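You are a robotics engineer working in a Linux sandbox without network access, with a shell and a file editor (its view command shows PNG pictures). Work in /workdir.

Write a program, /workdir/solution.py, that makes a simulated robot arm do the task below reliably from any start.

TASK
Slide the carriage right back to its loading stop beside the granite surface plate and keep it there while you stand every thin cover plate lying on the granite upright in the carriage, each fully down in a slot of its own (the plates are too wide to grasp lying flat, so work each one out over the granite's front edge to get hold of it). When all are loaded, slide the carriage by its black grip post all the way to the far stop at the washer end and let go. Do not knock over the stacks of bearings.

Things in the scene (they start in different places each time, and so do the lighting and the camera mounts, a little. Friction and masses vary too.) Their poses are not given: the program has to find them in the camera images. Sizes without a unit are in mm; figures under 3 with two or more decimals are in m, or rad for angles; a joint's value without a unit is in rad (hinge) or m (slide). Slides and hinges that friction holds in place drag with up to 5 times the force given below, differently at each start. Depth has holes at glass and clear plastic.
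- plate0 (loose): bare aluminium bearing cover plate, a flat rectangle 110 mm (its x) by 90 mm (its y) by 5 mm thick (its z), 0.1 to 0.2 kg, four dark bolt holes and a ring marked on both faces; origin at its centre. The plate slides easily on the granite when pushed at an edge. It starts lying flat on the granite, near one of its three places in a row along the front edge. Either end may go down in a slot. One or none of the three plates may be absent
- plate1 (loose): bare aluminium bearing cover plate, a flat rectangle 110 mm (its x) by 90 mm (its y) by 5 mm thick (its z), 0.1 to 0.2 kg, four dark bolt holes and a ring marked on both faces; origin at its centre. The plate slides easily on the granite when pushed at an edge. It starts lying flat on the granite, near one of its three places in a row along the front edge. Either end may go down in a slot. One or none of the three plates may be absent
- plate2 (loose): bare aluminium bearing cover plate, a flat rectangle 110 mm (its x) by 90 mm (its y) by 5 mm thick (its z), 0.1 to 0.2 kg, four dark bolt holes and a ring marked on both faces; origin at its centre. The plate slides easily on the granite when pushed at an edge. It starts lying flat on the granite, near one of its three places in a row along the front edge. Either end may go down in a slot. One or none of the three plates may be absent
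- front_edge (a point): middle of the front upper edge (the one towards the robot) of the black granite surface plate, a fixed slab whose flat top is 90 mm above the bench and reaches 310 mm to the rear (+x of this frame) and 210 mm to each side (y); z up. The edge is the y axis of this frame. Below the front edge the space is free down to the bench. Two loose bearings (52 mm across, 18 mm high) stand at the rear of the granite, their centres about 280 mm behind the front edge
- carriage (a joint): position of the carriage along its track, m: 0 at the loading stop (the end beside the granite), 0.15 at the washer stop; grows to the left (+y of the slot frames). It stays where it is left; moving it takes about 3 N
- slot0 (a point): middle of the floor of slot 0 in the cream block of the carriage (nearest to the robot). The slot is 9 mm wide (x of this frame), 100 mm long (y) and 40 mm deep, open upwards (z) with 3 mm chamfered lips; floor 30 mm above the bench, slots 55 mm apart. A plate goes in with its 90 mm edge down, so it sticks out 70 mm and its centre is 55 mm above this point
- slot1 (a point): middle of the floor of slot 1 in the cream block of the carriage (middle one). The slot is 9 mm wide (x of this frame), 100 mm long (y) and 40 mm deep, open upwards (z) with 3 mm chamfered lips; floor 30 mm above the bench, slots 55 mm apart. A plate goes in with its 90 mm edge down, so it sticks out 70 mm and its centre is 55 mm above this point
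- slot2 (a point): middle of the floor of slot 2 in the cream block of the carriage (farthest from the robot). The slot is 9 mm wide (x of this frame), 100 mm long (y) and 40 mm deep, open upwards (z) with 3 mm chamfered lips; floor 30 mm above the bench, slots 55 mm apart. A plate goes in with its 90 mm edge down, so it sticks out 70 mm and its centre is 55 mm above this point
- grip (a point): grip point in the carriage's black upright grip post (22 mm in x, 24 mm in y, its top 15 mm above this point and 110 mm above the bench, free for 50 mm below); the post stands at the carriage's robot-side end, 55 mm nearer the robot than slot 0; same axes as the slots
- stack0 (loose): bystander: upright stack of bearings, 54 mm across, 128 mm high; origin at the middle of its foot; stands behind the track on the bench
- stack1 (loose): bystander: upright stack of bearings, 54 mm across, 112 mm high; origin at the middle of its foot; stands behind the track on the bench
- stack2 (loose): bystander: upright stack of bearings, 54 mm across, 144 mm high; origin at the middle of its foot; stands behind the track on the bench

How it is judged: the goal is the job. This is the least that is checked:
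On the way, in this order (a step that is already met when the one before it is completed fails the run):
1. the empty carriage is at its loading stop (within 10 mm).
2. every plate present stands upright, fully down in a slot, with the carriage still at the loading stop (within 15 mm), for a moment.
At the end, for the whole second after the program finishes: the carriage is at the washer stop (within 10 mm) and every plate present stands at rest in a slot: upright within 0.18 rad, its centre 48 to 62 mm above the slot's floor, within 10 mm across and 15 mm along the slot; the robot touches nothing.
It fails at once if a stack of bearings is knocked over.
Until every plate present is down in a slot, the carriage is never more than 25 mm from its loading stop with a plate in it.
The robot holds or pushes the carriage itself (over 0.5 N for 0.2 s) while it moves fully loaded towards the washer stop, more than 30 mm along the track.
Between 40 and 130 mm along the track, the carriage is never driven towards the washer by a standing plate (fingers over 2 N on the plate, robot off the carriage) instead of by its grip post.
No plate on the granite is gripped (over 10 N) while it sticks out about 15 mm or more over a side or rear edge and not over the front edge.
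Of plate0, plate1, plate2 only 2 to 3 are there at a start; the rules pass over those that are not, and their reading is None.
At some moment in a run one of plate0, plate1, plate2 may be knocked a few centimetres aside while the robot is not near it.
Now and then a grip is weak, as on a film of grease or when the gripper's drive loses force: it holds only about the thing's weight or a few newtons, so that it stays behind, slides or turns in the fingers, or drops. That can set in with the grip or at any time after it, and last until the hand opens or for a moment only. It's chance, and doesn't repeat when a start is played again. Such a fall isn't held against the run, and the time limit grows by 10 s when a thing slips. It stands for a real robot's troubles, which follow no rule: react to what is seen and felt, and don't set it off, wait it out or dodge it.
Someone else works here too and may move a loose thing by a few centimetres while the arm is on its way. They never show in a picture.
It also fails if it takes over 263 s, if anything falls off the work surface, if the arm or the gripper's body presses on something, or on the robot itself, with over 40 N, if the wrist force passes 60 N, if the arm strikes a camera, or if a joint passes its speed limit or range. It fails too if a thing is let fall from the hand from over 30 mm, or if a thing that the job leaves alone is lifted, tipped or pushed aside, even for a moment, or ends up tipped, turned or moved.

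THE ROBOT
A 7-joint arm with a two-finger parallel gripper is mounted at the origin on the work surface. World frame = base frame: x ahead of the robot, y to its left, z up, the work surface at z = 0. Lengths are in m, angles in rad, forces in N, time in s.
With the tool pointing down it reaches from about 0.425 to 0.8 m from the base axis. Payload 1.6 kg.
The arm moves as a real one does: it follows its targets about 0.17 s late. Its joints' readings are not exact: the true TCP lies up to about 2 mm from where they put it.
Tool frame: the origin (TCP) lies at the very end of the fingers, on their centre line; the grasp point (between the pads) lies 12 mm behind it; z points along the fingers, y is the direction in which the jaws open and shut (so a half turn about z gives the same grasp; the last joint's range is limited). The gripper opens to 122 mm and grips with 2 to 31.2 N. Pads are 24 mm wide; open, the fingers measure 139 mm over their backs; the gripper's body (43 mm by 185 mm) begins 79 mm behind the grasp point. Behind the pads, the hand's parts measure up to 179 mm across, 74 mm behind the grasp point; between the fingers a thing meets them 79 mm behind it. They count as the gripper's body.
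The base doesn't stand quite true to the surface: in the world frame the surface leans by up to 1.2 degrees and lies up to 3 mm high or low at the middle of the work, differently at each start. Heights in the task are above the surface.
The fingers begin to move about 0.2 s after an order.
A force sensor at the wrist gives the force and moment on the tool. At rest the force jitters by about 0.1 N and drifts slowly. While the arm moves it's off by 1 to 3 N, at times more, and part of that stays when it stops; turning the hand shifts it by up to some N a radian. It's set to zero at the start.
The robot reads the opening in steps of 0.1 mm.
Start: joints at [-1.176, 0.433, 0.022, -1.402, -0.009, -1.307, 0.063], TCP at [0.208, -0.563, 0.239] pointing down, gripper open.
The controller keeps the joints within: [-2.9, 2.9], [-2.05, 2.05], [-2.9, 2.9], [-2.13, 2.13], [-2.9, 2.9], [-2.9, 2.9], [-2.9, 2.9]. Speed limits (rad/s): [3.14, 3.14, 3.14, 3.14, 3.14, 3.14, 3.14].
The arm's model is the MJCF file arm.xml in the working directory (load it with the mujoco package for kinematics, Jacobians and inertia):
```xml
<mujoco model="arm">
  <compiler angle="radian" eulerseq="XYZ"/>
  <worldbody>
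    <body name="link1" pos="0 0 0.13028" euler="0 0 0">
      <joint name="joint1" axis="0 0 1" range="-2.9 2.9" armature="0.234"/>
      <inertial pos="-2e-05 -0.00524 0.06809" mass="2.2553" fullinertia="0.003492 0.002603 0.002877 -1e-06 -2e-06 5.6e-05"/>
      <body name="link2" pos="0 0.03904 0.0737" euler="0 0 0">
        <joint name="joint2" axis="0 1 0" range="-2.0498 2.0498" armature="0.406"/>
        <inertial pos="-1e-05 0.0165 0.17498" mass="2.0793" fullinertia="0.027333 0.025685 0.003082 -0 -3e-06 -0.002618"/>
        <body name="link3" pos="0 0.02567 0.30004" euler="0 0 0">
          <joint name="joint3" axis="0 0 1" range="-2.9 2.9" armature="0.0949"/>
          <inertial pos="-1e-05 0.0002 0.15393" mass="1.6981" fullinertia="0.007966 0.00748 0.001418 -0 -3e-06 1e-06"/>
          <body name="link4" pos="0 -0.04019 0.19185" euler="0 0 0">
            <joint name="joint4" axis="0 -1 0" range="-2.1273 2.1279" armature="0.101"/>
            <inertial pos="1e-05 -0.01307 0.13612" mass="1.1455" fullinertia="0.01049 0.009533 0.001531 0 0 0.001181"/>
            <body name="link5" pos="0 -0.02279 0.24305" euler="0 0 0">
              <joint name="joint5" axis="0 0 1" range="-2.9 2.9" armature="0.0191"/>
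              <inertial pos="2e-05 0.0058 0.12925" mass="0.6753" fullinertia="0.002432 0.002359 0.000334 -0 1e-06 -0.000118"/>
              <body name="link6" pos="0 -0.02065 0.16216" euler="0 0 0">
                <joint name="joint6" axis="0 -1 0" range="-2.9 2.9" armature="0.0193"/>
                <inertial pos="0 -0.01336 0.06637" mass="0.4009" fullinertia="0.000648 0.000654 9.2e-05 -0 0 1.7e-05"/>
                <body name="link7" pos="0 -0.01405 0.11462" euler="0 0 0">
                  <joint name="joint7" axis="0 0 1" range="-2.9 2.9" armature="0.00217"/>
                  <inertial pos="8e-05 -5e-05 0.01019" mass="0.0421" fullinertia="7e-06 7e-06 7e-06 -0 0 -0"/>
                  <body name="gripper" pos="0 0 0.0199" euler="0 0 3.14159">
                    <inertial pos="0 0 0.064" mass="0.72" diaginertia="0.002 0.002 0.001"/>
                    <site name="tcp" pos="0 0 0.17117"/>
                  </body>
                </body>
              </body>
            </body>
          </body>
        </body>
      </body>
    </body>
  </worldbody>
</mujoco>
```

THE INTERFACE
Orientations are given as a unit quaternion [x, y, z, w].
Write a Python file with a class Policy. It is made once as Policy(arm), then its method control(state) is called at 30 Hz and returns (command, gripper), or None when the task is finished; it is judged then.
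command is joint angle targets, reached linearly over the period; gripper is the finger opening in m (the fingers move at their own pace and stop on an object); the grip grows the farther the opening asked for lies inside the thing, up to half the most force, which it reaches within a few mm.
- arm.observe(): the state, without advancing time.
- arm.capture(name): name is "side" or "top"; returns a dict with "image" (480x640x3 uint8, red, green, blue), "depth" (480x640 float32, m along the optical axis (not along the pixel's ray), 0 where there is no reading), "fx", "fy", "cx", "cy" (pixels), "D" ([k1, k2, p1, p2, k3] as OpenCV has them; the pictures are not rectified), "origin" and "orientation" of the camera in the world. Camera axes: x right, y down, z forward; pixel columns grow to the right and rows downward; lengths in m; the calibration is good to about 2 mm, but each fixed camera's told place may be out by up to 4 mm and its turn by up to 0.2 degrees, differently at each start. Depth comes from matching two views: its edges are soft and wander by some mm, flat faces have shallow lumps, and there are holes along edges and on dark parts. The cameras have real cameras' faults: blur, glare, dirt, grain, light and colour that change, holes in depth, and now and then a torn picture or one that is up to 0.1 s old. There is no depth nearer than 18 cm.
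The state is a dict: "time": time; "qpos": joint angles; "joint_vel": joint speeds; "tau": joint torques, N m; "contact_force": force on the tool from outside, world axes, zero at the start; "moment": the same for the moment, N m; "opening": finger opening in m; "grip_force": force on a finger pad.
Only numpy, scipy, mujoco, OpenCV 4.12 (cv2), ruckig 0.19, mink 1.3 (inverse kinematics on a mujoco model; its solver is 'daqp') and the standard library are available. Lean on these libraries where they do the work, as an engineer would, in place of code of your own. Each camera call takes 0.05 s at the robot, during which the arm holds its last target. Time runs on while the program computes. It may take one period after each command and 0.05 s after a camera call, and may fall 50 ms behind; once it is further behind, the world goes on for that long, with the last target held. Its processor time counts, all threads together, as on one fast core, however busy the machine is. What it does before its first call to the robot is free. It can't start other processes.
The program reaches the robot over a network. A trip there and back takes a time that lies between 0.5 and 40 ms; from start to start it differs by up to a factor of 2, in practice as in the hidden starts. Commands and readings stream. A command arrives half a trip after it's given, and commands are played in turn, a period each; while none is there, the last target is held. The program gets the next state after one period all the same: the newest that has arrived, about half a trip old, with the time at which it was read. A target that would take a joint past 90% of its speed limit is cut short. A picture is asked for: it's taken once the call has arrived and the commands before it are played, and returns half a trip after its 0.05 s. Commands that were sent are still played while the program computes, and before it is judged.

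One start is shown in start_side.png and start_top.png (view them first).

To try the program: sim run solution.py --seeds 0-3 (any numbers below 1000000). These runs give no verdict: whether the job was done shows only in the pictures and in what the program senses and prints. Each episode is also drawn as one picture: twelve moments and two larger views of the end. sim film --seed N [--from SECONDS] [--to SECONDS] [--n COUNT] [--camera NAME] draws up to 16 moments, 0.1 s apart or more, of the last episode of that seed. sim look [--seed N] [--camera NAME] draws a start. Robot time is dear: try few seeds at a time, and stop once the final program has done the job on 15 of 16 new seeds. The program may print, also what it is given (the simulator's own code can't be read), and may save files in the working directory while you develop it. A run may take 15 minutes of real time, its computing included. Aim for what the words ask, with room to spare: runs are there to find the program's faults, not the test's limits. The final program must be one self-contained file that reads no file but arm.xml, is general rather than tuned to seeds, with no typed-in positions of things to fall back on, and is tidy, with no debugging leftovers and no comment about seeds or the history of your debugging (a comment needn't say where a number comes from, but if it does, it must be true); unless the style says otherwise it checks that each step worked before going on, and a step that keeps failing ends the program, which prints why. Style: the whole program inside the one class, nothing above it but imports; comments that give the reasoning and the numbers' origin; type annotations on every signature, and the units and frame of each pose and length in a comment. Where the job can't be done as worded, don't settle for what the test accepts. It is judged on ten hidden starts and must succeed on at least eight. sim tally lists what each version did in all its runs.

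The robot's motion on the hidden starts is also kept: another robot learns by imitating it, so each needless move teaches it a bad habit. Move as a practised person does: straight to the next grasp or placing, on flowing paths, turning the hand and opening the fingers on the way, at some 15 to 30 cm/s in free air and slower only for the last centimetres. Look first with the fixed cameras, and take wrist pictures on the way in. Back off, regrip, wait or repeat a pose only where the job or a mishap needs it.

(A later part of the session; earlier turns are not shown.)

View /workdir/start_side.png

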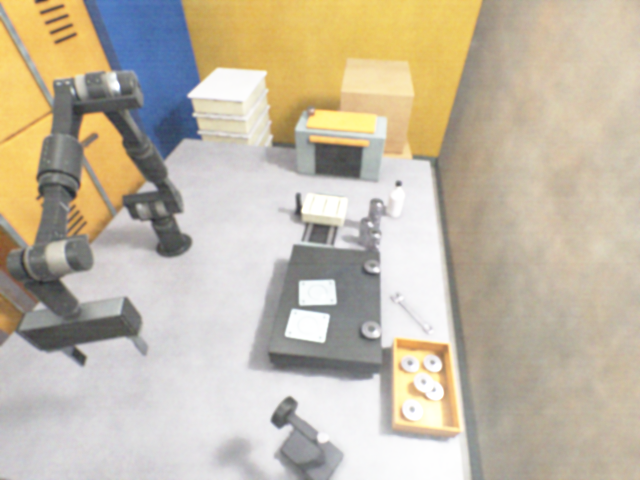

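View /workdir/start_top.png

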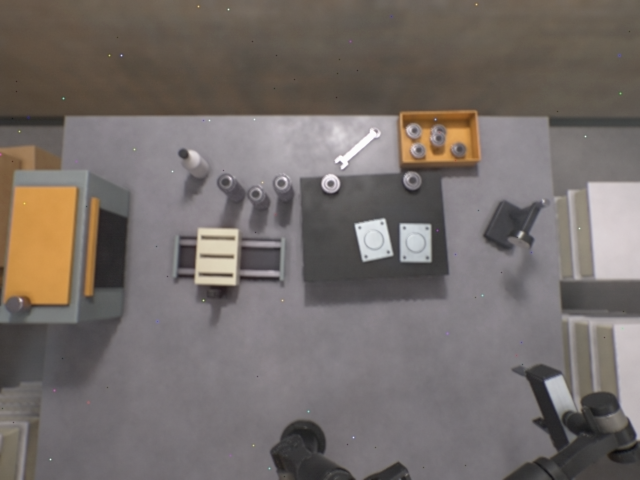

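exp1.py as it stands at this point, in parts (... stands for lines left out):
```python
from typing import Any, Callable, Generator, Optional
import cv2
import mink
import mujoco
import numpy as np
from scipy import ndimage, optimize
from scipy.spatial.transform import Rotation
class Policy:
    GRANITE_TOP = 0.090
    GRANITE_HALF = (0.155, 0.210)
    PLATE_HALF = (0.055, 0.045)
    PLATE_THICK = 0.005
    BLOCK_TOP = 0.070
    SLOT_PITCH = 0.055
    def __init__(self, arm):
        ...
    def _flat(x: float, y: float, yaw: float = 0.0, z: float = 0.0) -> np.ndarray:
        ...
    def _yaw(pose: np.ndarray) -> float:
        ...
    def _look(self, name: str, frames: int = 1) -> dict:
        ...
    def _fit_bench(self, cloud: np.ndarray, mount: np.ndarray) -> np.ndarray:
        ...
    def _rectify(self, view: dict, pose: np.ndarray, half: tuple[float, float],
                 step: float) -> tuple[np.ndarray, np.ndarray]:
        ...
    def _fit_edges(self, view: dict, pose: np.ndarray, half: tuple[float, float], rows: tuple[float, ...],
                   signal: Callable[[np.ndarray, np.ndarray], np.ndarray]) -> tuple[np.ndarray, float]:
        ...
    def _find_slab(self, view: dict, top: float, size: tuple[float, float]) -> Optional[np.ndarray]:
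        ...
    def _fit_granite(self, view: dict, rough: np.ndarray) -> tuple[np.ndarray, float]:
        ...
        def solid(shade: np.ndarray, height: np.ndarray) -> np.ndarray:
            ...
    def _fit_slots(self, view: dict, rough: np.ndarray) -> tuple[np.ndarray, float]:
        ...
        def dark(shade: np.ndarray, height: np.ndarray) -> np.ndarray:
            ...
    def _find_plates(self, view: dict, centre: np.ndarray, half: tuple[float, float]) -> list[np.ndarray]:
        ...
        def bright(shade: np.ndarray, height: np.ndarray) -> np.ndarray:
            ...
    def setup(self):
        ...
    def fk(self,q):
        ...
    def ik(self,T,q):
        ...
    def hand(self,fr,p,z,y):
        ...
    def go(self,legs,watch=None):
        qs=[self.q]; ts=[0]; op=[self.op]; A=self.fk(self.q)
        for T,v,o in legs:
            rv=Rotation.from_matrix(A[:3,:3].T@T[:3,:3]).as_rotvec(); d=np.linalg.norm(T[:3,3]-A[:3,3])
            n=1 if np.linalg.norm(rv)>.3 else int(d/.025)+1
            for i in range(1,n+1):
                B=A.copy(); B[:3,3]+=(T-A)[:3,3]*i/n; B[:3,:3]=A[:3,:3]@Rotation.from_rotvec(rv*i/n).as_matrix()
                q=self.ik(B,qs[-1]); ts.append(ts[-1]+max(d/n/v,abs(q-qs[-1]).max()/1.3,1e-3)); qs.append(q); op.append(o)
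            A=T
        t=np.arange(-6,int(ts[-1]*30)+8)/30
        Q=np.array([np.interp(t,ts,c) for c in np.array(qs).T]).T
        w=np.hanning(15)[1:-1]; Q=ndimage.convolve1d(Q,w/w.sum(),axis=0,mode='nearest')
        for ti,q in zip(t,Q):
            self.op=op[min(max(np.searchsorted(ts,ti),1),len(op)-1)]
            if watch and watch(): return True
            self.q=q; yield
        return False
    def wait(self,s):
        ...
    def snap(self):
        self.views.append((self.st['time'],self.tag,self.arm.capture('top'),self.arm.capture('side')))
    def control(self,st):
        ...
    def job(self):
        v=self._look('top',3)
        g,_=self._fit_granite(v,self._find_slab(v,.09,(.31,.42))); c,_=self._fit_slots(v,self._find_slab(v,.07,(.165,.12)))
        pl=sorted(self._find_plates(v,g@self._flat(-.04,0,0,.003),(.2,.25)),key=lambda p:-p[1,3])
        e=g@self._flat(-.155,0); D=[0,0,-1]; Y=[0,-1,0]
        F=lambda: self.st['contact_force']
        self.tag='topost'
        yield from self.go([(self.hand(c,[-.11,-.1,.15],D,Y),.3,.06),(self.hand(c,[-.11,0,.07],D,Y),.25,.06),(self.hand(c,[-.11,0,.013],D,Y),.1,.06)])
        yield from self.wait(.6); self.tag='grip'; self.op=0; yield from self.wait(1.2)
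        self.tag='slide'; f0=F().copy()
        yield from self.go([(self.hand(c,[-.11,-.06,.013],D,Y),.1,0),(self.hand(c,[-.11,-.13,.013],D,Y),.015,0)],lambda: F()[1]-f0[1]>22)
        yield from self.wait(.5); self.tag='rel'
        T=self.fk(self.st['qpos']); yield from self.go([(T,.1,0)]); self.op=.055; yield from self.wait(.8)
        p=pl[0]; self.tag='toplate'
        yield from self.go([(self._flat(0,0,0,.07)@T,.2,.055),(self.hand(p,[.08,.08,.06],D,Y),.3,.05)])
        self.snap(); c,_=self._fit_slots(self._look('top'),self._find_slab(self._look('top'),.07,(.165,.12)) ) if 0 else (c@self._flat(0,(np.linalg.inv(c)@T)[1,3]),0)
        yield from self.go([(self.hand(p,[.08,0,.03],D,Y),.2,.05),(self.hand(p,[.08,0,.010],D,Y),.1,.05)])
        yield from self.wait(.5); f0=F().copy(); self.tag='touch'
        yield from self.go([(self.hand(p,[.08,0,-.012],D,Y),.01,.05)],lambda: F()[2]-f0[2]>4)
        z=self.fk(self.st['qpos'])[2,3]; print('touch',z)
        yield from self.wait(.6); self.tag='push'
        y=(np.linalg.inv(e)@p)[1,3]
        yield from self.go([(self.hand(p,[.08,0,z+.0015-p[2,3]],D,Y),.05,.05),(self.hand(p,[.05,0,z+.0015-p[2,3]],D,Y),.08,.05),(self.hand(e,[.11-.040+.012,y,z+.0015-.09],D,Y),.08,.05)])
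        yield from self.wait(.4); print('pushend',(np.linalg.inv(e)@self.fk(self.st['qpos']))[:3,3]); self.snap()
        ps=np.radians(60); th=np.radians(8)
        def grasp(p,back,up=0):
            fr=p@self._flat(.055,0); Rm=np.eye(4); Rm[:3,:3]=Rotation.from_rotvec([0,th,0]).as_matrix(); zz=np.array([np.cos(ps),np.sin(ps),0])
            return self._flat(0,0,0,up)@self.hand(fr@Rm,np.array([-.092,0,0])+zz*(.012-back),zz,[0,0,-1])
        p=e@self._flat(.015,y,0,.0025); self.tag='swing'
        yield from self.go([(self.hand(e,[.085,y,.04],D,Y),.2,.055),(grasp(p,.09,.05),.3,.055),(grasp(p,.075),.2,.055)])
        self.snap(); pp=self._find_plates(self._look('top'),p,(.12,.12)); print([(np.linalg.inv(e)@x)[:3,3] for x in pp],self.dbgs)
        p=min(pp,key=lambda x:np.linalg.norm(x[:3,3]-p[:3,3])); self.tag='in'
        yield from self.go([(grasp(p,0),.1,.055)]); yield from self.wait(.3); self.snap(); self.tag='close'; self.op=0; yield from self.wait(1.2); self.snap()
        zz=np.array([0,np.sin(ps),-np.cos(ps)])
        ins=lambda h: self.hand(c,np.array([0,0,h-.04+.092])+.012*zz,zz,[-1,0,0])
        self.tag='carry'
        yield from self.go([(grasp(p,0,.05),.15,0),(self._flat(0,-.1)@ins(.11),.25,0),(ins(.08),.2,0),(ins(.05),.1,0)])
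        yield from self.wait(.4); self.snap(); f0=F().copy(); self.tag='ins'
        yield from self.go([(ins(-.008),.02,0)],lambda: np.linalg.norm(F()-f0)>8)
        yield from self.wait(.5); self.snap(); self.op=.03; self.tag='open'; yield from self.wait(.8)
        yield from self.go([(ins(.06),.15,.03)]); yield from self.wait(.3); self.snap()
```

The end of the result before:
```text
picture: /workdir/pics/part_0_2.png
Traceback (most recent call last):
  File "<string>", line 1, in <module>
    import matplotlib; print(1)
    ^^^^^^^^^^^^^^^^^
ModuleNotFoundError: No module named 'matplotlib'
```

```bash
cd /workdir; sed -i 's/n=1 if np.linalg.norm(rv)>.3 else int(d\/.025)+1/n=int(max(d\/.025,np.linalg.norm(rv)\/.15))+1/' exp1.txt
sed -i "s/        self.views.append((self.st\['time'\],self.tag,self.arm.capture('top'),self.arm.capture('side')))/&; import pickle; pickle.dump((self.log,self.views,self.benches),open('exp.pkl','wb'))/" exp1.txt
cat p_head.py p_vis.py exp1.txt > exp1.py
cat > geo.py <<'E'
import numpy as np
def boxpts(c,h,n=7):
    g=np.stack(np.meshgrid(*[np.linspace(-a,a,n) for a in h]),-1).reshape(-1,3); return g+c
def handpts(op):
    body=boxpts([0,0,-.086-.035],[.0215,.0925,.035])
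    f=np.vstack([boxpts([0,s*(op/2+.00425),-.043],[.012,.00425,.043]) for s in(1,-1)])
    return body,f
def dist(P,T,c,h):
    q=(P-T[:3,3])@T[:3,:3]-c; d=abs(q)-h; return (np.linalg.norm(np.maximum(d,0),axis=1)+np.minimum(d.max(1),0)).min()
E
cat > off1.py <<'E'
from exp1 import *
from geo import *
np.set_printoptions(precision=3,suppress=True,linewidth=170)
P=Policy(None);P.setup();P.benches['top']=np.eye(4); self=P
e=P._flat(.495,-.21,0,.09);D=[0,0,-1]; Y=[0,-1,0]
for y,psd in((.13,62),(0,38),(-.12,25)):
  ps=np.radians(psd); th=np.radians(8)
  def grasp(p,back,up=0):
    fr=p@self._flat(.055,0); Rm=np.eye(4); Rm[:3,:3]=Rotation.from_rotvec([0,th,0]).as_matrix(); zz=np.array([np.cos(ps),np.sin(ps),0])
    return self._flat(0,0,0,up)@self.hand(fr@Rm,np.array([-.092,0,0])+zz*(.012-back),zz,[0,0,-1])
  p=e@self._flat(.015,y,0,.0025)
  P.q=P.ik(P.hand(e,[.082,y,.002],D,Y),np.array([-1.176, 0.433, 0.022, -1.402, -0.009, -1.307, 0.063]));P.op=.055
  print(y)
  for i,_ in enumerate(P.go([(self.hand(e,[.085,y,.04],D,Y),.2,.055),(grasp(p,.07,.06),.3,.055),(grasp(p,.07),.2,.055),(grasp(p,0),.1,.055)])):
    T=P.fk(P.q); b,f=[x@T[:3,:3].T+T[:3,3] for x in handpts(.055)]
    if i%6==0: print(i,T[:3,3],P.q[3].round(2),np.array([dist(x,e,[.155,0,-.045],[.155,.21,.045]) for x in(b,f)]+[dist(x,p,0,[.055,.045,.0025]) for x in(b,f)]+[b[:,2].min()]))
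E
python off1.py
```

```text
0.13
0 [ 0.577 -0.08   0.092] -1.65 [0.088 0.002 0.083 0.    0.178]
6 [ 0.578 -0.08   0.099] -1.64 [0.095 0.009 0.09  0.004 0.185]
12 [ 0.575 -0.082  0.124] -1.61 [0.116 0.033 0.114 0.028 0.206]
18 [ 0.557 -0.088  0.134] -1.63 [0.105 0.035 0.115 0.03  0.195]
24 [ 0.535 -0.096  0.14 ] -1.67 [0.082 0.033 0.11  0.028 0.172]
30 [ 0.508 -0.105  0.147] -1.73 [0.052 0.031 0.101 0.026 0.141]
36 [ 0.473 -0.116  0.157] -1.81 [0.05  0.037 0.096 0.029 0.103]
42 [ 0.45  -0.13   0.155] -1.88 [0.075 0.049 0.098 0.026 0.069]
48 [ 0.448 -0.13   0.122] -1.88 [0.073 0.041 0.096 0.01  0.034]
54 [ 0.454 -0.118  0.108] -1.89 [0.066 0.034 0.082 0.009 0.02 ]
60 [ 0.463 -0.1    0.107] -1.9 [0.056 0.025 0.063 0.01  0.018]
66 [ 0.473 -0.083  0.106] -1.92 [0.047 0.016 0.043 0.01  0.017]
72 [ 0.479 -0.071  0.105] -1.93 [0.041 0.01  0.031 0.01  0.016]
0
0 [ 0.577 -0.21   0.092] -1.55 [0.088 0.002 0.083 0.    0.178]
6 [ 0.578 -0.21   0.099] -1.54 [0.095 0.009 0.09  0.004 0.185]
12 [ 0.574 -0.211  0.124] -1.52 [0.116 0.033 0.114 0.028 0.206]
18 [ 0.554 -0.215  0.135] -1.56 [0.106 0.036 0.113 0.031 0.196]
24 [ 0.53  -0.22   0.141] -1.61 [0.086 0.034 0.104 0.029 0.174]
30 [ 0.503 -0.226  0.148] -1.69 [0.069 0.034 0.092 0.027 0.147]
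36 [ 0.47  -0.232  0.156] -1.8 [0.086 0.044 0.092 0.029 0.116]
42 [ 0.437 -0.242  0.161] -1.93 [0.122 0.067 0.104 0.035 0.085]
48 [ 0.429 -0.246  0.133] -1.96 [0.126 0.064 0.105 0.023 0.049]
54 [ 0.437 -0.239  0.111] -1.96 [0.116 0.055 0.093 0.016 0.027]
60 [ 0.452 -0.227  0.108] -1.97 [0.1   0.039 0.074 0.01  0.024]
66 [ 0.468 -0.215  0.106] -1.98 [0.085 0.024 0.054 0.01  0.022]
72 [ 0.481 -0.205  0.104] -1.98 [0.072 0.011 0.038 0.01  0.02 ]
78 [ 0.483 -0.203  0.104] -1.98 [0.069 0.008 0.035 0.01  0.02 ]
-0.12
0 [ 0.577 -0.33   0.092] -1.39 [0.088 0.002 0.083 0.    0.178]
6 [ 0.578 -0.33   0.099] -1.38 [0.095 0.009 0.09  0.004 0.185]
12 [ 0.574 -0.331  0.125] -1.36 [0.116 0.033 0.114 0.028 0.206]
18 [ 0.552 -0.333  0.135] -1.39 [0.107 0.036 0.112 0.031 0.195]
24 [ 0.527 -0.337  0.142] -1.46 [0.092 0.034 0.1   0.029 0.173]
30 [ 0.5   -0.34   0.149] -1.55 [0.088 0.036 0.088 0.028 0.148]
36 [ 0.47  -0.344  0.157] -1.66 [0.106 0.047 0.092 0.03  0.12 ]
42 [ 0.436 -0.35   0.165] -1.81 [0.138 0.072 0.107 0.04  0.096]
48 [ 0.422 -0.355  0.144] -1.87 [0.149 0.075 0.115 0.035 0.063]
54 [ 0.427 -0.352  0.116] -1.87 [0.14  0.067 0.106 0.027 0.033]
60 [ 0.443 -0.344  0.11 ] -1.87 [0.123 0.05  0.087 0.013 0.028]
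66 [ 0.461 -0.336  0.107] -1.88 [0.105 0.032 0.068 0.01  0.025]
72 [ 0.478 -0.328  0.105] -1.88 [0.088 0.016 0.05  0.01  0.023]
78 [ 0.485 -0.325  0.104] -1.88 [0.082 0.009 0.043 0.01  0.022]
```

```bash
cd /workdir; sed -i 's/(grasp(p,.09,.05),.3,.055),(grasp(p,.075),.2,.055)/(grasp(p,.08,.06),.3,.055),(grasp(p,.08),.2,.055)/' exp1.txt; cat p_head.py p_vis.py exp1.txt > exp1.py; sim run exp1.py --seeds 2
cat > lg.py <<'E'
import pickle,sys,numpy as np
np.set_printoptions(precision=1,suppress=True,linewidth=200)
log,views,b=pickle.load(open('exp.pkl','rb'))
for i,l in enumerate(log):
    if i%4==0: print('%.2f %-7s'%(l['time'],l['tag']),l['tc'][:3,3]*1e3,(l['tm']-l['tc'])[:3,3]*1e3,l['contact_force'],'%.1f %.1f'%(l['opening']*1e3,l['grip_force']),(l['qpos']-l['cmd'])*1e3)
E
python lg.py
```

```text
seed 2: stopped at 24.49 s: the force at the wrist passed 60 N (24.49 s, 0.18 s of it while the program computed)
  peaks (forces smoothed over 0.04 s; joint_speed as a share of its limit): {'wrist_N': 60.11, 'joint_speed': 0.42}
  printed:
    touch 0.08621821502152421
    pushend [ 0.09192862  0.11829865 -0.00339417]
    [array([0.10592343, 0.00015752, 0.0025    ])] [(np.float32(0.94731426), 1.0), (np.float32(0.93841857), 1.0), (np.float32(0.92292374), 1.0), (np.float32(0.6918169), 1.0)]
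seed 2 drawn, picture: /workdir/pics/film_12_2.png
1 run
0.00 topost  [ 214.8 -554.9  241.2] [0. 0. 0.] [0. 0. 0.] 121.9 0.0 [ 0.  0. -0.  0.  0.  0.  0.]
0.54 topost  [ 216.  -552.   241.1] [-1.1 -2.8  0.2] [ 0.2 -0.2  0.1] 121.9 0.0 [-5.6  3.8  3.   6.4 -1.3 -2.4  2.1]
0.68 topost  [ 223.3 -533.3  240.7] [ -7.9 -20.6   0. ] [ 0.  -0.1 -0.4] 118.8 0.0 [-37.6  29.6  15.4  45.   -5.7 -15.1  13.4]
0.81 topost  [ 236.  -498.6  239.8] [-21.1 -46.7   0.4] [-0.4 -1.2  1.8] 96.0 0.0 [-80.3  65.9  16.8  97.3  -8.1 -32.1  21.2]
0.94 topost  [ 249.6 -461.   238.6] [-26.9 -59.5   1.9] [-1.9 -0.9  0.9] 70.0 0.0 [-95.3  80.9   2.  117.4  -4.  -37.   16.9]
1.07 topost  [ 263.2 -423.3  237.4] [-20.4 -59.9   2.4] [-0.3 -1.3  0.4] 60.6 0.0 [-97.5  80.3   3.5 113.7  -0.7 -33.4   7.7]
1.21 topost  [ 276.7 -385.7  236.2] [-18.6 -59.4   3.1] [-2.3 -1.4  0.2] 60.0 0.0 [-103.5   74.6    2.7  103.3   -0.2  -27.7   -3.2]
1.34 topost  [ 290.3 -348.   234.9] [-20.1 -59.5   3.4] [ 0.1 -1.3 -2.3] 60.0 0.0 [-115.5   67.7    1.8   91.3   -0.1  -24.   -15.8]
1.48 topost  [ 303.8 -310.4  233.7] [-19.2 -58.6   3.6] [ 1.5  0.4 -2.5] 60.0 0.0 [-123.9   59.9    2.1   79.1    0.5  -19.   -26.5]
1.61 topost  [ 317.4 -272.8  232.5] [-19.7 -58.6   3.7] [0.9 0.2 0.1] 60.0 0.0 [-134.6   51.1    1.8   66.5    0.4  -15.3  -36.9]
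1.74 topost  [ 330.9 -235.2  231.3] [-20.  -58.6   3.8] [-0.6 -1.1 -0.4] 60.0 0.0 [-144.4   41.1    1.7   53.6    0.3  -12.1  -46.7]
1.88 topost  [ 344.4 -197.7  230.1] [-20.3 -58.7   3.9] [-0.2 -0.8  1.5] 60.0 0.0 [-152.6   30.     1.6   40.5    0.4   -9.8  -55. ]
2.01 topost  [ 357.9 -160.1  228.9] [-20.6 -58.7   3.9] [-2.8  1.5 -1.4] 60.0 0.0 [-158.5   17.8    1.6   27.     0.6   -8.2  -61.1]
2.14 topost  [ 371.4 -122.6  227.8] [-20.8 -58.8   3.9] [-0.4 -0.1  0.3] 60.0 0.0 [-161.7    4.9    1.6   13.3    0.9   -7.2  -64.3]
2.27 topost  [384.9 -85.1 226.6] [-21.1 -58.9   3.9] [ 1.4 -0.6  0.1] 60.0 0.0 [-161.6   -8.3    1.5   -0.6    1.1   -6.5  -64.3]
2.41 topost  [398.4 -47.5 225.5] [-21.4 -59.    4.1] [-1.3  2.1  0.1] 60.0 0.0 [-158.3  -22.2    1.6  -14.8    1.3   -4.9  -61.1]
2.54 topost  [412.   -9.9 224.3] [-24.5 -58.8   3.7] [0.1 0.1 0.9] 60.0 0.0 [-151.9  -39.5    1.5  -34.7    1.7   -3.2  -54.9]
2.67 topost  [425.5  27.7 223.2] [-26.9 -59.2   3.7] [-1.4  0.7 -1.2] 60.0 0.0 [-143.4  -52.     1.6  -49.7    2.    -5.9  -46.5]
2.81 topost  [439.   65.3 222.1] [-27.  -59.7   3.9] [-1.9 -0.1 -2.4] 60.0 0.0 [-133.4  -62.6    1.6  -62.9    2.4   -2.5  -36.5]
2.94 topost  [451.9 102.4 219.9] [-26.1 -59.5   5.2] [-0.1  0.9 -0.1] 60.0 0.0 [-121.8  -71.1    1.6  -72.3    2.8   -0.1  -28.2]
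3.08 topost  [460.5 135.3 210.4] [-21.5 -55.2  13.4] [-0.3  0.3 -0.3] 60.0 0.0 [-105.7  -74.7    1.7  -57.7    3.2  -17.7  -36.7]
3.21 topost  [464.1 162.8 191.8] [-12.9 -47.   26.8] [-0.5 -1.1  0.3] 60.0 0.0 [-88.1 -74.7   1.9 -24.8   3.5 -45.4 -59.3]
3.34 topost  [466.3 188.7 171. ] [ -8.8 -42.2  34.2] [ 1.8 -0.5  1.8] 60.0 0.0 [-77.3 -76.8   1.9  -9.6   3.9 -62.2 -71.7]
3.48 topost  [468.3 212.6 150.8] [ -7.6 -39.   35.7] [-1.4  0.4 -0.4] 60.0 0.0 [-68.4 -78.2   1.9 -10.    3.6 -64.1 -69.5]
3.61 topost  [469.2 225.4 133.7] [ -6.2 -26.4  32.8] [-0.5 -0.1  0.3] 60.0 0.0 [-45.  -67.2   2.2  -4.1   3.6 -59.  -47.8]
3.74 topost  [469.3 227.3 119.8] [-3.8 -9.1 27.5] [ 0.1 -0.4 -0.2] 60.0 0.0 [-16.1 -46.7   2.5  10.7   2.2 -53.3 -19. ]
3.88 topost  [469.3 227.3 106.4] [ 1.   0.4 25.7] [0.  1.6 1.3] 60.0 0.0 [ -3.2 -34.    2.   24.8   0.7 -50.   -4.8]
4.01 topost  [469.3 227.3  93.5] [ 1.6  0.6 23.3] [ 1.2  1.2 -0.8] 60.0 0.0 [ -1.1 -29.3   0.   25.2  -0.1 -49.3  -0.8]
4.14 topost  [469.2 227.3  85. ] [ 1.1  0.1 17.2] [-1.   0.2 -0. ] 60.0 0.0 [ -0.9 -21.9  -0.3  18.5  -0.3 -38.2   0. ]
4.28 topost  [469.2 227.3  83. ] [ 0.6 -0.3  7.6] [0.4 0.4 0.2] 60.0 0.0 [ -0.8  -9.7  -0.3   8.3  -0.3 -17.8   0.1]
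4.41 topost  [469.2 227.3  83. ] [ 0.3 -0.3  2. ] [-0.4  0.1 -0. ] 60.0 0.0 [-0.5 -2.3 -0.2  2.4 -0.3 -4.9  0.1]
4.54 topost  [469.2 227.3  83. ] [ 0.3 -0.2  0.6] [-0.1  0.1  0.2] 60.0 0.0 [-0.2 -0.6 -0.3  0.8 -0.4 -1.   0.1]
4.67 topost  [469.2 227.3  83. ] [ 0.3 -0.1  0.3] [0.1 0.3 0.4] 60.0 0.0 [-0.1 -0.3 -0.3  0.4 -0.4 -0.2  0.1]
4.81 topost  [469.2 227.3  83. ] [ 0.2 -0.1  0.2] [0.2 0.6 0. ] 60.0 0.0 [ 0.  -0.2 -0.3  0.2 -0.4  0.   0.1]
4.94 topost  [469.2 227.3  83. ] [ 0.1 -0.1  0.1] [0.2 0.3 0.3] 60.0 0.0 [ 0.  -0.1 -0.3  0.1 -0.4  0.   0.1]
5.08 grip    [469.2 227.3  83. ] [ 0.1 -0.2  0.1] [0.1 0.4 0.2] 60.0 0.0 [ 0.1 -0.1 -0.3  0.  -0.4  0.   0.1]
5.21 grip    [469.2 227.3  83. ] [ 0.1 -0.2  0. ] [0.1 0.2 0.3] 59.7 0.0 [ 0.  -0.  -0.3  0.  -0.4  0.   0.1]
5.34 grip    [469.2 227.3  83. ] [ 0.1 -0.2  0. ] [0.1 0.3 0.3] 40.4 0.0 [ 0.1 -0.  -0.3  0.  -0.4  0.   0.1]
5.47 grip    [469.2 227.3  83. ] [-0.1 -1.5  0.1] [-0.7  1.6  0.6] 24.0 15.6 [-2.5 -0.  -0.3  0.1  0.7 -2.5 -2. ]
5.61 grip    [469.2 227.3  83. ] [-0.1 -1.5  0.1] [-0.1  0.5  0.2] 24.0 15.6 [-1.9 -0.  -0.5  0.   0.  -2.4 -1.1]
5.74 grip    [469.2 227.3  83. ] [-0.1 -1.5  0.1] [0.2 0.1 0.5] 24.0 15.6 [-1.8  0.  -0.5  0.1 -0.4 -2.6 -0.6]
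5.88 grip    [469.2 227.3  83. ] [-0.1 -1.5  0.1] [0.  0.1 0.6] 24.0 15.6 [-1.8  0.  -0.4  0.1 -0.3 -2.6 -0.7]
6.01 grip    [469.2 227.3  83. ] [-0.1 -1.5  0.1] [ 0.  -0.1  0.5] 24.0 15.6 [-1.7  0.  -0.4  0.1 -0.4 -2.6 -0.6]
6.14 grip    [469.2 227.3  83. ] [-0.1 -1.5  0.1] [ 0.  -0.1  0.4] 24.0 15.6 [-1.7  0.  -0.4  0.1 -0.5 -2.6 -0.6]
6.28 slide   [469.2 226.8  83. ] [-0.1 -1.   0.1] [ 0.1 -0.1  0.4] 24.0 15.6 [-1.   0.3 -0.4  0.6 -0.4 -2.8  0.1]
6.41 slide   [468.8 221.9  83. ] [0.3 3.9 0.1] [ 0.  -0.2  0.4] 24.0 15.6 [ 7.   4.2 -0.4  7.1 -0.6 -5.4  8.2]
6.54 slide   [467.9 210.6  83. ] [ 1.2 15.2 -0. ] [0.5 0.2 5.4] 24.0 15.6 [25.9 12.2 -0.5 20.5 -1.2 -8.9 27.4]
6.67 slide   [466.7 197.3  83. ] [ 2.3 27.9 -0.2] [-1.2  6.1  8.3] 24.0 15.7 [41.2 18.2  2.4 31.1  5.6 -6.1 41. ]
6.81 slide   [465.6 184.1  83. ] [ 2.4 29.6 -0.2] [ 0.5  5.5 10.7] 24.0 15.6 [46.  19.1  2.  32.4  5.  -7.6 45.3]
6.94 slide   [464.5 172.5  83. ] [ 2.4 28.6 -0.2] [-0.7  5.7 10.3] 24.0 15.6 [45.  17.5  2.2 29.7  5.5 -6.5 44. ]
7.08 slide   [463.9 166.4  83. ] [ 1.8 21.8 -0.2] [-1.4  5.   9.5] 24.0 15.6 [34.1 12.6  2.  21.4  5.5 -4.2 32.8]
7.21 slide   [463.7 164.   83. ] [ 1.1 14.5 -0.2] [-1.4  4.6 10. ] 24.0 15.6 [21.8  7.8  1.7 13.2  5.3 -1.9 20.5]
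7.34 slide   [463.6 162.   83. ] [ 0.8 11.7 -0.2] [-2.5  4.6  9.6] 24.0 15.6 [16.9  5.9  1.8 10.   5.4 -0.9 15.5]
7.47 slide   [463.4 160.   83. ] [ 0.7 11.1 -0.2] [-1.7  4.2  9.9] 24.0 15.6 [15.8  5.4  1.9  9.3  5.5 -0.7 14.4]
7.61 slide   [463.3 158.   83. ] [ 0.7 11.  -0.2] [-1.4  4.3 10.6] 24.0 15.6 [15.7  5.3  1.9  9.1  5.5 -0.8 14.2]
7.74 slide   [463.1 156.   83. ] [ 0.7 11.  -0.2] [-1.7  4.3  9.5] 24.0 15.6 [15.7  5.3  1.9  9.1  5.6 -0.9 14.1]
7.88 slide   [462.9 154.   83. ] [ 0.6 10.9 -0.2] [-2.   4.1  9.9] 24.0 15.6 [15.7  5.3  1.9  9.   5.6 -1.1 14.1]
8.01 slide   [462.7 152.   83. ] [ 0.7 10.9 -0.2] [-1.7  3.9 10.5] 24.0 15.6 [15.7  5.3  1.9  9.   5.7 -1.2 14. ]
8.14 slide   [462.6 150.   83. ] [ 0.9 12.9 -0.2] [-1.8  6.9  9.9] 24.0 15.7 [17.3  5.3  2.8  9.4  8.   0.9 14.8]
8.28 slide   [462.3 148.   83. ] [ 1.1 14.9 -0.2] [-1.6  8.2  8.9] 24.0 15.7 [18.7  5.6  4.3 10.1  9.8  2.3 15.7]
8.41 slide   [462.1 146.1  83. ] [ 1.3 16.9 -0.2] [-0.8  9.6  8.5] 24.1 15.7 [20.   5.8  5.8 10.7 11.5  3.8 16.3]
8.54 slide   [461.9 144.1  83. ] [ 1.6 18.9 -0.2] [-0.5 11.1  7.7] 24.1 15.7 [21.3  6.   7.3 11.3 13.3  5.2 17.1]
8.68 slide   [461.8 142.1  83. ] [ 1.7 20.9 -0.2] [-0.1 12.6  7.3] 24.1 15.7 [22.8  6.2  8.8 11.8 15.   6.7 17.7]
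8.81 slide   [461.7 140.1  83. ] [ 1.9 22.9 -0.3] [ 0.2 13.5  6.8] 24.1 15.7 [24.2  6.4 10.4 12.4 16.8  8.1 18.4]
8.94 slide   [461.5 138.1  83. ] [ 2.1 24.9 -0.3] [ 0.4 15.2  6. ] 24.3 15.7 [25.5  6.6 12.  12.9 18.6  9.4 18.8]
9.07 slide   [461.4 136.1  83. ] [ 2.3 26.9 -0.3] [ 0.5 16.7  5.8] 24.3 15.7 [26.9  6.8 13.6 13.5 20.4 10.6 19.2]
9.21 slide   [461.2 134.1  83. ] [ 2.5 28.9 -0.4] [ 1.1 18.   5.2] 24.3 15.7 [28.3  7.1 15.1 14.1 22.1 12.  19.3]
9.34 slide   [461.  132.1  83. ] [ 2.7 30.8 -0.4] [ 1.3 19.6  4.9] 24.3 15.7 [29.7  7.3 16.7 14.7 23.9 13.2 19.8]
9.47 slide   [460.8 130.1  83. ] [ 2.9 32.8 -0.4] [ 1.7 20.9  4. ] 24.4 15.7 [31.1  7.5 18.3 15.3 25.7 14.5 19.8]
9.61 slide   [460.7 128.6  83. ] [ 3.1 34.3 -0.4] [ 1.3 22.1  3.2] 24.4 15.7 [31.5  7.7 19.9 15.8 27.5 15.3 19. ]
9.74 slide   [460.7 128.6  83. ] [ 3.1 34.3 -0.4] [ 1.5 23.3  2.6] 24.4 15.7 [29.3  7.1 21.3 15.  29.1 16.5 15.5]
9.88 slide   [460.7 128.6  83. ] [ 3.1 34.3 -0.4] [ 1.3 23.4  2.4] 24.6 15.7 [28.6  6.9 21.8 14.8 29.5 16.8 14.4]
10.01 slide   [460.7 128.6  83. ] [ 3.1 34.3 -0.4] [ 1.3 23.6  2.5] 24.6 15.7 [28.5  6.9 21.9 14.7 29.5 16.9 14.2]
10.14 rel     [460.7 128.6  83. ] [ 3.1 34.3 -0.4] [ 1.3 23.6  2.4] 24.6 15.7 [28.5  6.9 21.9 14.7 29.5 16.9 14.2]
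10.28 rel     [460.9 130.6  83. ] [ 2.9 32.3 -0.4] [ 1.4 23.6  2.3] 24.6 15.7 [25.9  6.3 21.9 13.7 27.2 16.  13.9]
10.41 rel     [461.7 139.   82.9] [ 2.1 24.  -0.3] [ 1.2 23.2  2.7] 24.6 15.7 [14.5  3.9 21.7  9.2 17.8 12.2 12.7]
10.54 rel     [462.8 151.5  82.7] [ 0.9 11.5 -0.2] [ 1.6 19.9  3.7] 24.6 15.7 [-1.4  0.1 20.4  2.1  4.7  7.4 10.7]
10.68 rel     [463.6 160.4  82.6] [ 0.1  2.7 -0. ] [ 3.3 10.5  3.7] 24.4 15.7 [-8.3 -2.5 16.2 -2.9 -6.7  4.3 11.3]
10.81 rel     [463.8 162.9  82.6] [-0.   0.4  0. ] [3.6 4.5 0.9] 24.4 15.7 [-4.7 -2.8  8.1 -4.1 -5.7  4.9  9.7]
10.94 rel     [463.8 162.9  82.6] [-0.   0.4  0. ] [2.7 2.2 1.8] 24.4 15.7 [-1.  -1.9  2.9 -3.  -2.3  4.5  7.6]
11.07 rel     [463.8 162.9  82.6] [-0.   0.4  0. ] [2.4 2.4 2.2] 24.4 15.8 [-0.4 -1.2  1.2 -1.9  0.   3.1  4.5]
11.21 rel     [463.8 162.9  82.6] [-4.  -2.1 -1.1] [ 0.6 -0.2  0.1] 32.5 0.0 [-0.8  0.2 -0.4 -3.2 -0.1 -8.3 -9.4]
11.34 rel     [463.8 162.9  82.6] [-1.1 -1.8 -1. ] [-0.3  0.3  0.1] 52.3 0.0 [-1.5  0.7 -1.1 -2.2 -0.  -0.8 -6.3]
11.47 rel     [463.8 162.9  82.6] [-3.4 -2.3 -1.2] [-1.  -0.1  0.3] 54.8 0.0 [-0.8  0.7 -1.2 -2.8 -0.  -7.2 -3.6]
11.61 rel     [463.8 162.9  82.6] [-2.7 -1.8 -0.9] [-0.2  0.6 -0.5] 55.0 0.0 [-0.5  0.6 -1.1 -2.2  0.  -5.7 -2. ]
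11.74 toplate [463.8 162.9  82.6] [-2.4 -1.8 -0.6] [-0.1  0.5  0.2] 55.0 0.0 [-0.6  0.6 -1.1 -1.2  0.  -6.7 -1.1]
11.88 toplate [463.9 163.   86.6] [-2.2 -1.6 -4.3] [0.2 0.  0.2] 55.0 0.0 [-0.1  6.  -1.2 -4.7  0.3  2.9 -1.3]
12.01 toplate [464.1 163.1 103.4] [ -1.8  -1.4 -20.5] [-0.  -0.   0.4] 55.0 0.0 [  0.4  29.3  -1.3 -20.7   2.2  42.6  -3.2]
12.14 toplate [464.8 162.6 128.6] [ -3.   -0.7 -38.3] [ 0.   0.4 -1.8] 55.0 0.0 [  2.3  52.2  -1.2 -41.    4.9  81.3  -3.5]
12.28 toplate [474.3 155.1 147.2] [-11.1   7.6 -35.8] [ 0.7 -1.5  0.3] 55.0 0.0 [ 23.5  33.6  -1.3 -58.2   5.3  85.2  18.7]
12.41 toplate [499.3 135.2 152.7] [-31.7  26.2 -19.2] [-0.7  1.6  1.4] 55.0 0.0 [ 68.7 -17.9  -0.9 -81.4   6.6  63.   67.7]
12.54 toplate [530.2 110.2 152.9] [-46.3  39.3  -4.2] [-1.  -0.3 -0.2] 52.6 0.0 [  95.2  -62.    -0.8 -102.4    7.5   47.    96.8]
12.68 toplate [561.4  85.  153. ] [-50.2  43.6   1.4] [-0.8  0.   1. ] 50.2 0.0 [  96.7  -80.    -0.9 -116.6    8.    46.4   99.9]
12.81 toplate [592.5  59.8 153. ] [-50.9  44.6   2.5] [-0.1  1.9  2. ] 50.1 0.0 [  90.1  -87.3   -0.9 -129.3    8.7   51.1   94. ]
12.94 toplate [623.6  34.5 153.1] [-51.   44.8   2.7] [-0.3  0.6  1. ] 50.1 0.0 [  82.4  -92.6   -0.9 -142.1    9.2   57.5   86.7]
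13.07 toplate [654.8   9.3 153.2] [-51.   45.    2.7] [0.3 0.2 0.1] 50.1 0.0 [  75.3  -98.1   -0.8 -156.2    9.6   65.    79.9]
13.21 toplate [684.2 -14.7 153.2] [-49.   44.    2.8] [ 0.4 -0.8 -1.1] 50.1 0.0 [  67.2 -100.6   -0.7 -165.6    9.5   70.8   71.8]
13.34 toplate [701.6 -29.5 153. ] [-35.6  34.    2.9] [ 0.2  0.3 -1.7] 50.1 0.0 [  48.4  -78.8   -0.7 -131.1    7.4   57.4   51.6]
13.47 toplate [705.1 -32.6 153. ] [-13.6  14.9   2.4] [ 1.4 -0.1 -0. ] 50.1 0.0 [ 20.3 -36.9  -0.6 -59.6   4.1  32.2  23.5]
13.77 toplate [705.2 -32.9 152.9] [-0.3  2.6  1.5] [-0.1  0.1 -0.5] 50.1 0.0 [ 3.7 -4.  -0.6 -3.3  1.3  2.7  2.6]
13.90 toplate [705.2 -39.  150.6] [ 0.4 12.6  3.1] [0.4 0.8 0.6] 50.1 0.0 [16.3 -4.3  1.1  0.9  1.3 -2.7  9.6]
14.03 toplate [705.1 -57.8 143.5] [ 0.1 26.4  8.9] [-0.2  0.2  0. ] 50.1 0.0 [ 36.4 -10.2   1.    5.6   0.3 -15.2  31.6]
14.17 toplate [704.9 -82.4 134.3] [ 1.1 38.4 14.6] [1.7 0.6 1.5] 50.1 0.0 [ 53.1 -16.6   1.    8.9   0.  -24.1  49.1]
14.30 toplate [ 704.6 -103.3  124.2] [ 3.  35.8 17.6] [ 1.1  1.5 -0.5] 50.1 0.0 [ 49.8 -19.9   0.7  10.5  -0.6 -24.4  49.2]
14.43 toplate [ 704.4 -111.9  112.8] [ 1.7 19.9 18.4] [-0.  -1.2 -0.3] 50.1 0.0 [ 27.5 -18.7   0.5  14.2  -0.9 -29.7  30.4]
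14.57 toplate [ 704.3 -112.6  104.8] [-0.1  0.  15.1] [-1.3  1.   0.9] 50.1 0.0 [ -0.3 -13.1   0.4  15.4  -1.  -27.1  10.6]
14.70 toplate [ 704.3 -112.6  103. ] [-1.5 -4.4  6.8] [0.3 1.  0.7] 50.1 0.0 [ -6.4  -5.3  -0.2   7.7  -0.1 -15.7   3.3]
14.83 toplate [ 704.3 -112.6  103. ] [0.1 3.6 1.5] [-0.5  1.5 -0. ] 50.1 0.0 [ 3.9 -1.2  0.9  2.1  1.  -5.1  0.6]
14.97 toplate [ 704.3 -112.6  103. ] [0.1 1.  0.6] [-0.7 -0.1  0.4] 50.1 0.0 [ 1.3 -0.5 -0.   0.7  0.4 -1.5  0.1]
15.10 toplate [ 704.3 -112.6  103. ] [-0.1 -0.6  0.4] [-1.   0.6  0.2] 50.1 0.0 [-0.8 -0.3 -0.1  0.3  0.1 -0.6 -0. ]
15.23 toplate [ 704.3 -112.6  103. ] [0.2 1.1 0.2] [-0.3  0.   0.2] 50.1 0.0 [ 1.6 -0.2 -0.1  0.1  0.1 -0.2 -0. ]
15.37 touch   [ 704.3 -112.6  103. ] [0.6 3.4 0.1] [-0.2  1.   0.4] 50.1 0.0 [ 4.3 -0.2  0.5  0.1  0.5 -0.2 -0.1]
15.50 touch   [ 704.3 -112.6  102.5] [0.2 0.9 0.7] [-0.4 -0.1  0.3] 50.1 0.0 [ 1.5 -0.6 -0.2  0.6 -0.3 -1.  -0.2]
15.63 touch   [ 704.3 -112.6  101.3] [0.5 1.8 1.8] [-0.4  0.1  0.4] 50.1 0.0 [ 2.6 -1.6 -0.   1.9 -0.1 -2.7  0. ]
15.77 touch   [ 704.4 -112.6  100. ] [0.1 1.3 1.8] [-0.1  0.7  0.5] 50.1 0.0 [ 1.9 -1.5 -0.1  1.8  0.1 -3.5 -0. ]
15.90 touch   [ 704.4 -112.6   98.7] [0.  0.7 1.9] [0.2 0.8 0.1] 50.1 0.0 [ 0.7 -1.6  0.1  2.   0.2 -3.8 -0.1]
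16.03 touch   [ 704.4 -112.6   97.3] [-0.   0.2  2. ] [-0.1 -0.1  0.4] 50.1 0.0 [ 0.1 -1.7  0.   2.1  0.2 -4.  -0. ]
16.17 touch   [ 704.4 -112.6   96. ] [-0.   0.   2.1] [-0.3  0.3 -0. ] 50.1 0.0 [-0.1 -1.8  0.1  2.2  0.2 -4.  -0. ]
16.30 touch   [ 704.4 -112.6   94.6] [-0.  -0.   2.1] [0.3 0.3 0.3] 50.1 0.0 [-0.2 -1.8  0.1  2.2  0.2 -4.  -0. ]
16.43 touch   [ 704.4 -112.6   93.3] [-0.  -0.   2.1] [ 0.   0.2 -0.1] 50.1 0.0 [-0.2 -1.8  0.1  2.2  0.2 -4.   0. ]
16.57 touch   [ 704.4 -112.6   92. ] [-0.  -0.   2.1] [ 0.1 -0.2  0.2] 50.1 0.0 [-0.2 -1.8  0.1  2.2  0.1 -4.1  0. ]
16.70 touch   [ 704.4 -112.6   90.6] [-0.  -0.1  2.1] [-0.4  0.2  0.1] 50.1 0.0 [-0.3 -1.8  0.   2.2  0.1 -4.1  0. ]
16.83 touch   [ 704.4 -112.6   89.3] [-0.  -0.1  2.1] [-0.   0.   0.1] 50.1 0.0 [-0.3 -1.8  0.   2.2  0.1 -4.1  0.1]
16.97 touch   [ 704.4 -112.6   88. ] [-0.  -0.1  2.1] [ 0.2 -0.1 -0. ] 50.1 0.0 [-0.3 -1.8  0.1  2.2  0.1 -4.1  0.1]
17.10 touch   [ 704.4 -112.6   86.7] [-0.  -0.2  2.1] [ 0.1  0.7 -0.2] 50.1 0.0 [-0.4 -1.9  0.1  2.2  0.1 -4.1  0.1]
17.23 touch   [ 704.4 -112.6   85.3] [-0.  -0.2  2.1] [ 0.   0.6 -0.2] 50.1 0.0 [-0.4 -1.9  0.1  2.2  0.1 -4.1  0.1]
17.37 touch   [ 704.4 -112.6   84. ] [ 0.  -0.2  2.3] [-0.1  0.7  0.7] 50.1 0.2 [-0.4 -1.9  0.1  2.6 -0.1 -4.6  0.2]
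17.50 touch   [ 704.3 -112.6   82.7] [ 0.1 -0.2  3.6] [-0.5  0.6  3.1] 50.1 1.6 [-0.3 -3.1 -0.   3.6 -0.2 -6.5  0.4]
17.63 touch   [ 704.3 -112.6   82.7] [ 0.1 -0.2  3.5] [-2.   0.9  6.6] 50.1 3.4 [-0.2 -3.4 -0.1  2.9 -0.2 -5.5  0.4]
17.77 touch   [ 704.3 -112.6   82.7] [ 0.1 -0.2  3.5] [-2.2  1.2  7.3] 50.1 3.8 [-0.2 -3.5 -0.1  2.6 -0.1 -5.1  0.4]
17.90 touch   [ 704.3 -112.6   82.7] [ 0.1 -0.2  3.5] [-2.5  1.3  7.7] 50.1 3.9 [-0.2 -3.6 -0.2  2.6 -0.1 -5.   0.4]
18.03 touch   [ 704.3 -112.6   82.7] [ 0.1 -0.2  3.5] [-2.5  1.1  7.8] 50.1 3.9 [-0.2 -3.6 -0.1  2.5 -0.1 -5.   0.4]
18.17 push    [ 704.3 -112.6   82.7] [ 0.1 -0.2  3.5] [-2.4  1.2  7.7] 50.1 3.9 [-0.2 -3.6 -0.2  2.5 -0.1 -4.9  0.4]
18.30 push    [ 704.2 -112.6   83.6] [ 0.2 -0.2  2.6] [-2.5  1.3  7.8] 50.1 3.9 [-0.1 -2.5 -0.2  2.  -0.1 -3.4  0.4]
18.43 push    [ 701.7 -112.6   86.2] [ 2.8 -0.2 -0. ] [-2.4  1.2  7.8] 50.1 3.9 [ 0.3  4.8 -0.1  9.1 -0.1 -3.1  0.8]
18.57 push    [ 693.7 -112.5   87.7] [10.7 -0.3 -1.6] [-1.2  1.4  9.9] 50.1 5.1 [  1.7  20.9  -0.1  35.8  -0.3 -13.    2.4]
18.70 push    [ 683.2 -112.4   87.8] [21.2 -0.4 -1.6] [ 3.  -0.1  9.1] 50.1 4.3 [  3.3  33.8   0.1  60.2  -0.5 -12.8   4.3]
18.83 push    [ 672.5 -112.2   87.8] [26.7 -0.3 -1.4] [9.8 0.2 3.5] 50.1 1.8 [ 4.3 38.6  0.3 69.4 -0.6 -9.   5.8]
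18.97 push    [ 661.9 -111.9   87.8] [26.9  0.2 -1.5] [7.5 1.4 5.1] 50.1 3.0 [  5.   39.    0.1  69.5   0.2 -10.   -0.9]
19.10 push    [ 651.2 -111.6   87.8] [27.3  0.2 -1.4] [ 5.9 -0.3  8.4] 50.1 4.7 [ 5.3 39.1  0.2 69.2 -0.2 -9.5 -1. ]
19.23 push    [ 640.5 -111.2   87.8] [27.1 -0.2 -1.4] [ 5.1 -1.   7.3] 50.1 3.3 [ 4.9 38.6  0.6 68.  -1.3 -9.7 -7.2]
19.37 push    [ 629.9 -110.9   87.8] [27.4 -0.5 -1.3] [7.2 0.3 3.8] 50.1 2.9 [ 4.8 38.1  0.5 66.7 -1.5 -7.8 -6.7]
19.50 push    [ 619.2 -110.5   87.8] [27.4 -0.6 -1.3] [ 8.  -0.3  5. ] 50.1 3.1 [ 5.  37.7 -0.1 65.3 -0.7 -6.6  0.2]
19.63 push    [ 608.5 -110.2   87.8] [26.9 -0.7 -1.3] [ 4.9 -1.2  7.5] 50.1 4.2 [ 4.9 37.4  0.3 64.2 -1.6 -7.9 -4.2]
19.77 push    [ 598.1 -109.8   87.8] [26.8 -0.9 -1.2] [ 6.3 -0.8  5. ] 50.1 2.7 [ 4.8 36.5  0.5 62.3 -2.2 -6.4 -7.6]
19.90 push    [ 590.9 -109.6   87.7] [23.4 -0.9 -1.2] [5.6 0.6 5.1] 50.1 2.9 [ 4.4 30.6 -0.2 51.2 -1.3 -0.9  1.7]
20.03 push    [ 588.9 -109.5   87.7] [15.8 -0.7 -1.2] [ 3.4 -0.1  7.8] 50.1 3.6 [ 3.1 18.7  0.2 29.9 -2.   6.3  0.1]
20.17 push    [ 588.9 -109.5   87.7] [11.3 -0.6 -1.1] [ 6.2 -0.3  4.5] 50.1 2.6 [ 2.2 10.5  0.2 15.3 -1.9 13.8  1.6]
20.30 push    [ 588.9 -109.5   87.7] [10.1 -0.6 -1.1] [ 6.  -0.2  5.3] 50.1 3.0 [ 2.1  8.2  0.1 11.1 -1.7 16.5  3.2]
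20.43 push    [ 588.9 -109.5   87.7] [10.1 -0.6 -1.1] [ 6.3 -0.3  5.3] 50.1 3.0 [ 2.1  7.8  0.2 10.3 -1.9 17.5  3.5]
20.73 swing   [ 588.9 -109.5   87.8] [ 9.9 -0.6 -1.2] [ 6.4 -0.2  5.3] 50.1 3.0 [ 2.   7.7  0.1 10.  -1.8 17.5  3.7]
20.86 swing   [ 589.2 -109.5   91.7] [ 9.6 -0.5 -5.1] [ 6.1 -0.4  5.2] 50.1 3.0 [ 2.1 11.5  0.2  5.2 -1.8 26.2  3.6]
20.99 swing   [ 590.1 -109.8  107.8] [  6.   -1.2 -21.2] [ 5.  -0.8  2.7] 53.8 1.8 [  3.   26.8  -0.5 -15.7  -5.6  56.    9.2]
21.12 swing   [ 585.6 -111.7  125.5] [ -0.6   2.4 -35.2] [-0.4  0.1 -1. ] 55.0 0.2 [ 31.5  43.6  -0.1 -29.6 -58.7  56.4  31.6]
21.26 swing   [ 573.1 -115.7  132.7] [ 12.7   7.7 -23. ] [-0.6  3.  -0.2] 55.0 0.0 [  95.6   40.9    0.5    4.7 -170.    40.4  118.9]
21.39 swing   [ 558.2 -120.5  136.6] [ 20.7   9.3 -11.8] [ 0.2  1.  -0.2] 55.0 0.0 [ 142.7   27.9    0.4   38.2 -248.5   34.5  178.5]
21.52 swing   [ 542.2 -125.6  140.5] [25.3  7.7 -8.3] [ 0.6  0.9 -0.6] 55.0 0.0 [ 165.4    7.5   -0.3   54.  -275.6   65.9  200.9]
21.66 swing   [ 523.9 -131.   144.9] [26.4  5.5 -9.6] [-1.9 -0.1  1.6] 55.0 0.0 [ 182.9  -19.3   -0.7   64.5 -290.8  110.4  210.3]
21.79 swing   [ 502.  -137.2  150.1] [31.   6.9 -7.4] [-0.5 -1.1 -0.1] 55.0 0.0 [ 202.7  -66.7   -0.6   80.5 -291.1  168.3  212.2]
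21.93 swing   [ 477.2 -145.   157.5] [ 35.1  10.  -10.6] [1.2 0.  1.4] 55.0 0.0 [ 211.8 -121.1   -0.7   99.9 -276.7  229.2  202.2]
22.06 swing   [ 457.  -154.8  160.8] [31.4 14.5 -9.7] [ 2.2 -1.4  2. ] 55.0 0.0 [ 176.5 -155.3   -1.    99.6 -218.4  231.5  168.6]
22.19 swing   [ 449.4 -159.6  145.9] [15.9  9.2  9.5] [-0.1 -0.4  1.5] 55.0 0.0 [  88.2 -140.4   -1.    58.5 -118.5  132.   123. ]
22.32 swing   [ 448.8 -159.8  123.1] [ 0.9 -4.  26.5] [-0.2 -1.2  1. ] 55.0 0.0 [  16.8 -106.    -8.3   15.9  -44.4   34.1   89.4]
22.46 swing   [ 448.7 -159.7  111.5] [-2.  -5.6 22.4] [-0.6 -1.  -0.1] 55.0 0.0 [ -4.1 -66.3  -3.    1.9 -18.4   4.4  53.9]
22.59 swing   [ 448.6 -159.6  110. ] [-2.5 -5.2  8.9] [-0.1 -1.5 -0.4] 55.0 0.0 [ -7.5 -28.8  -2.1   1.3 -11.3   3.1  22. ]
```

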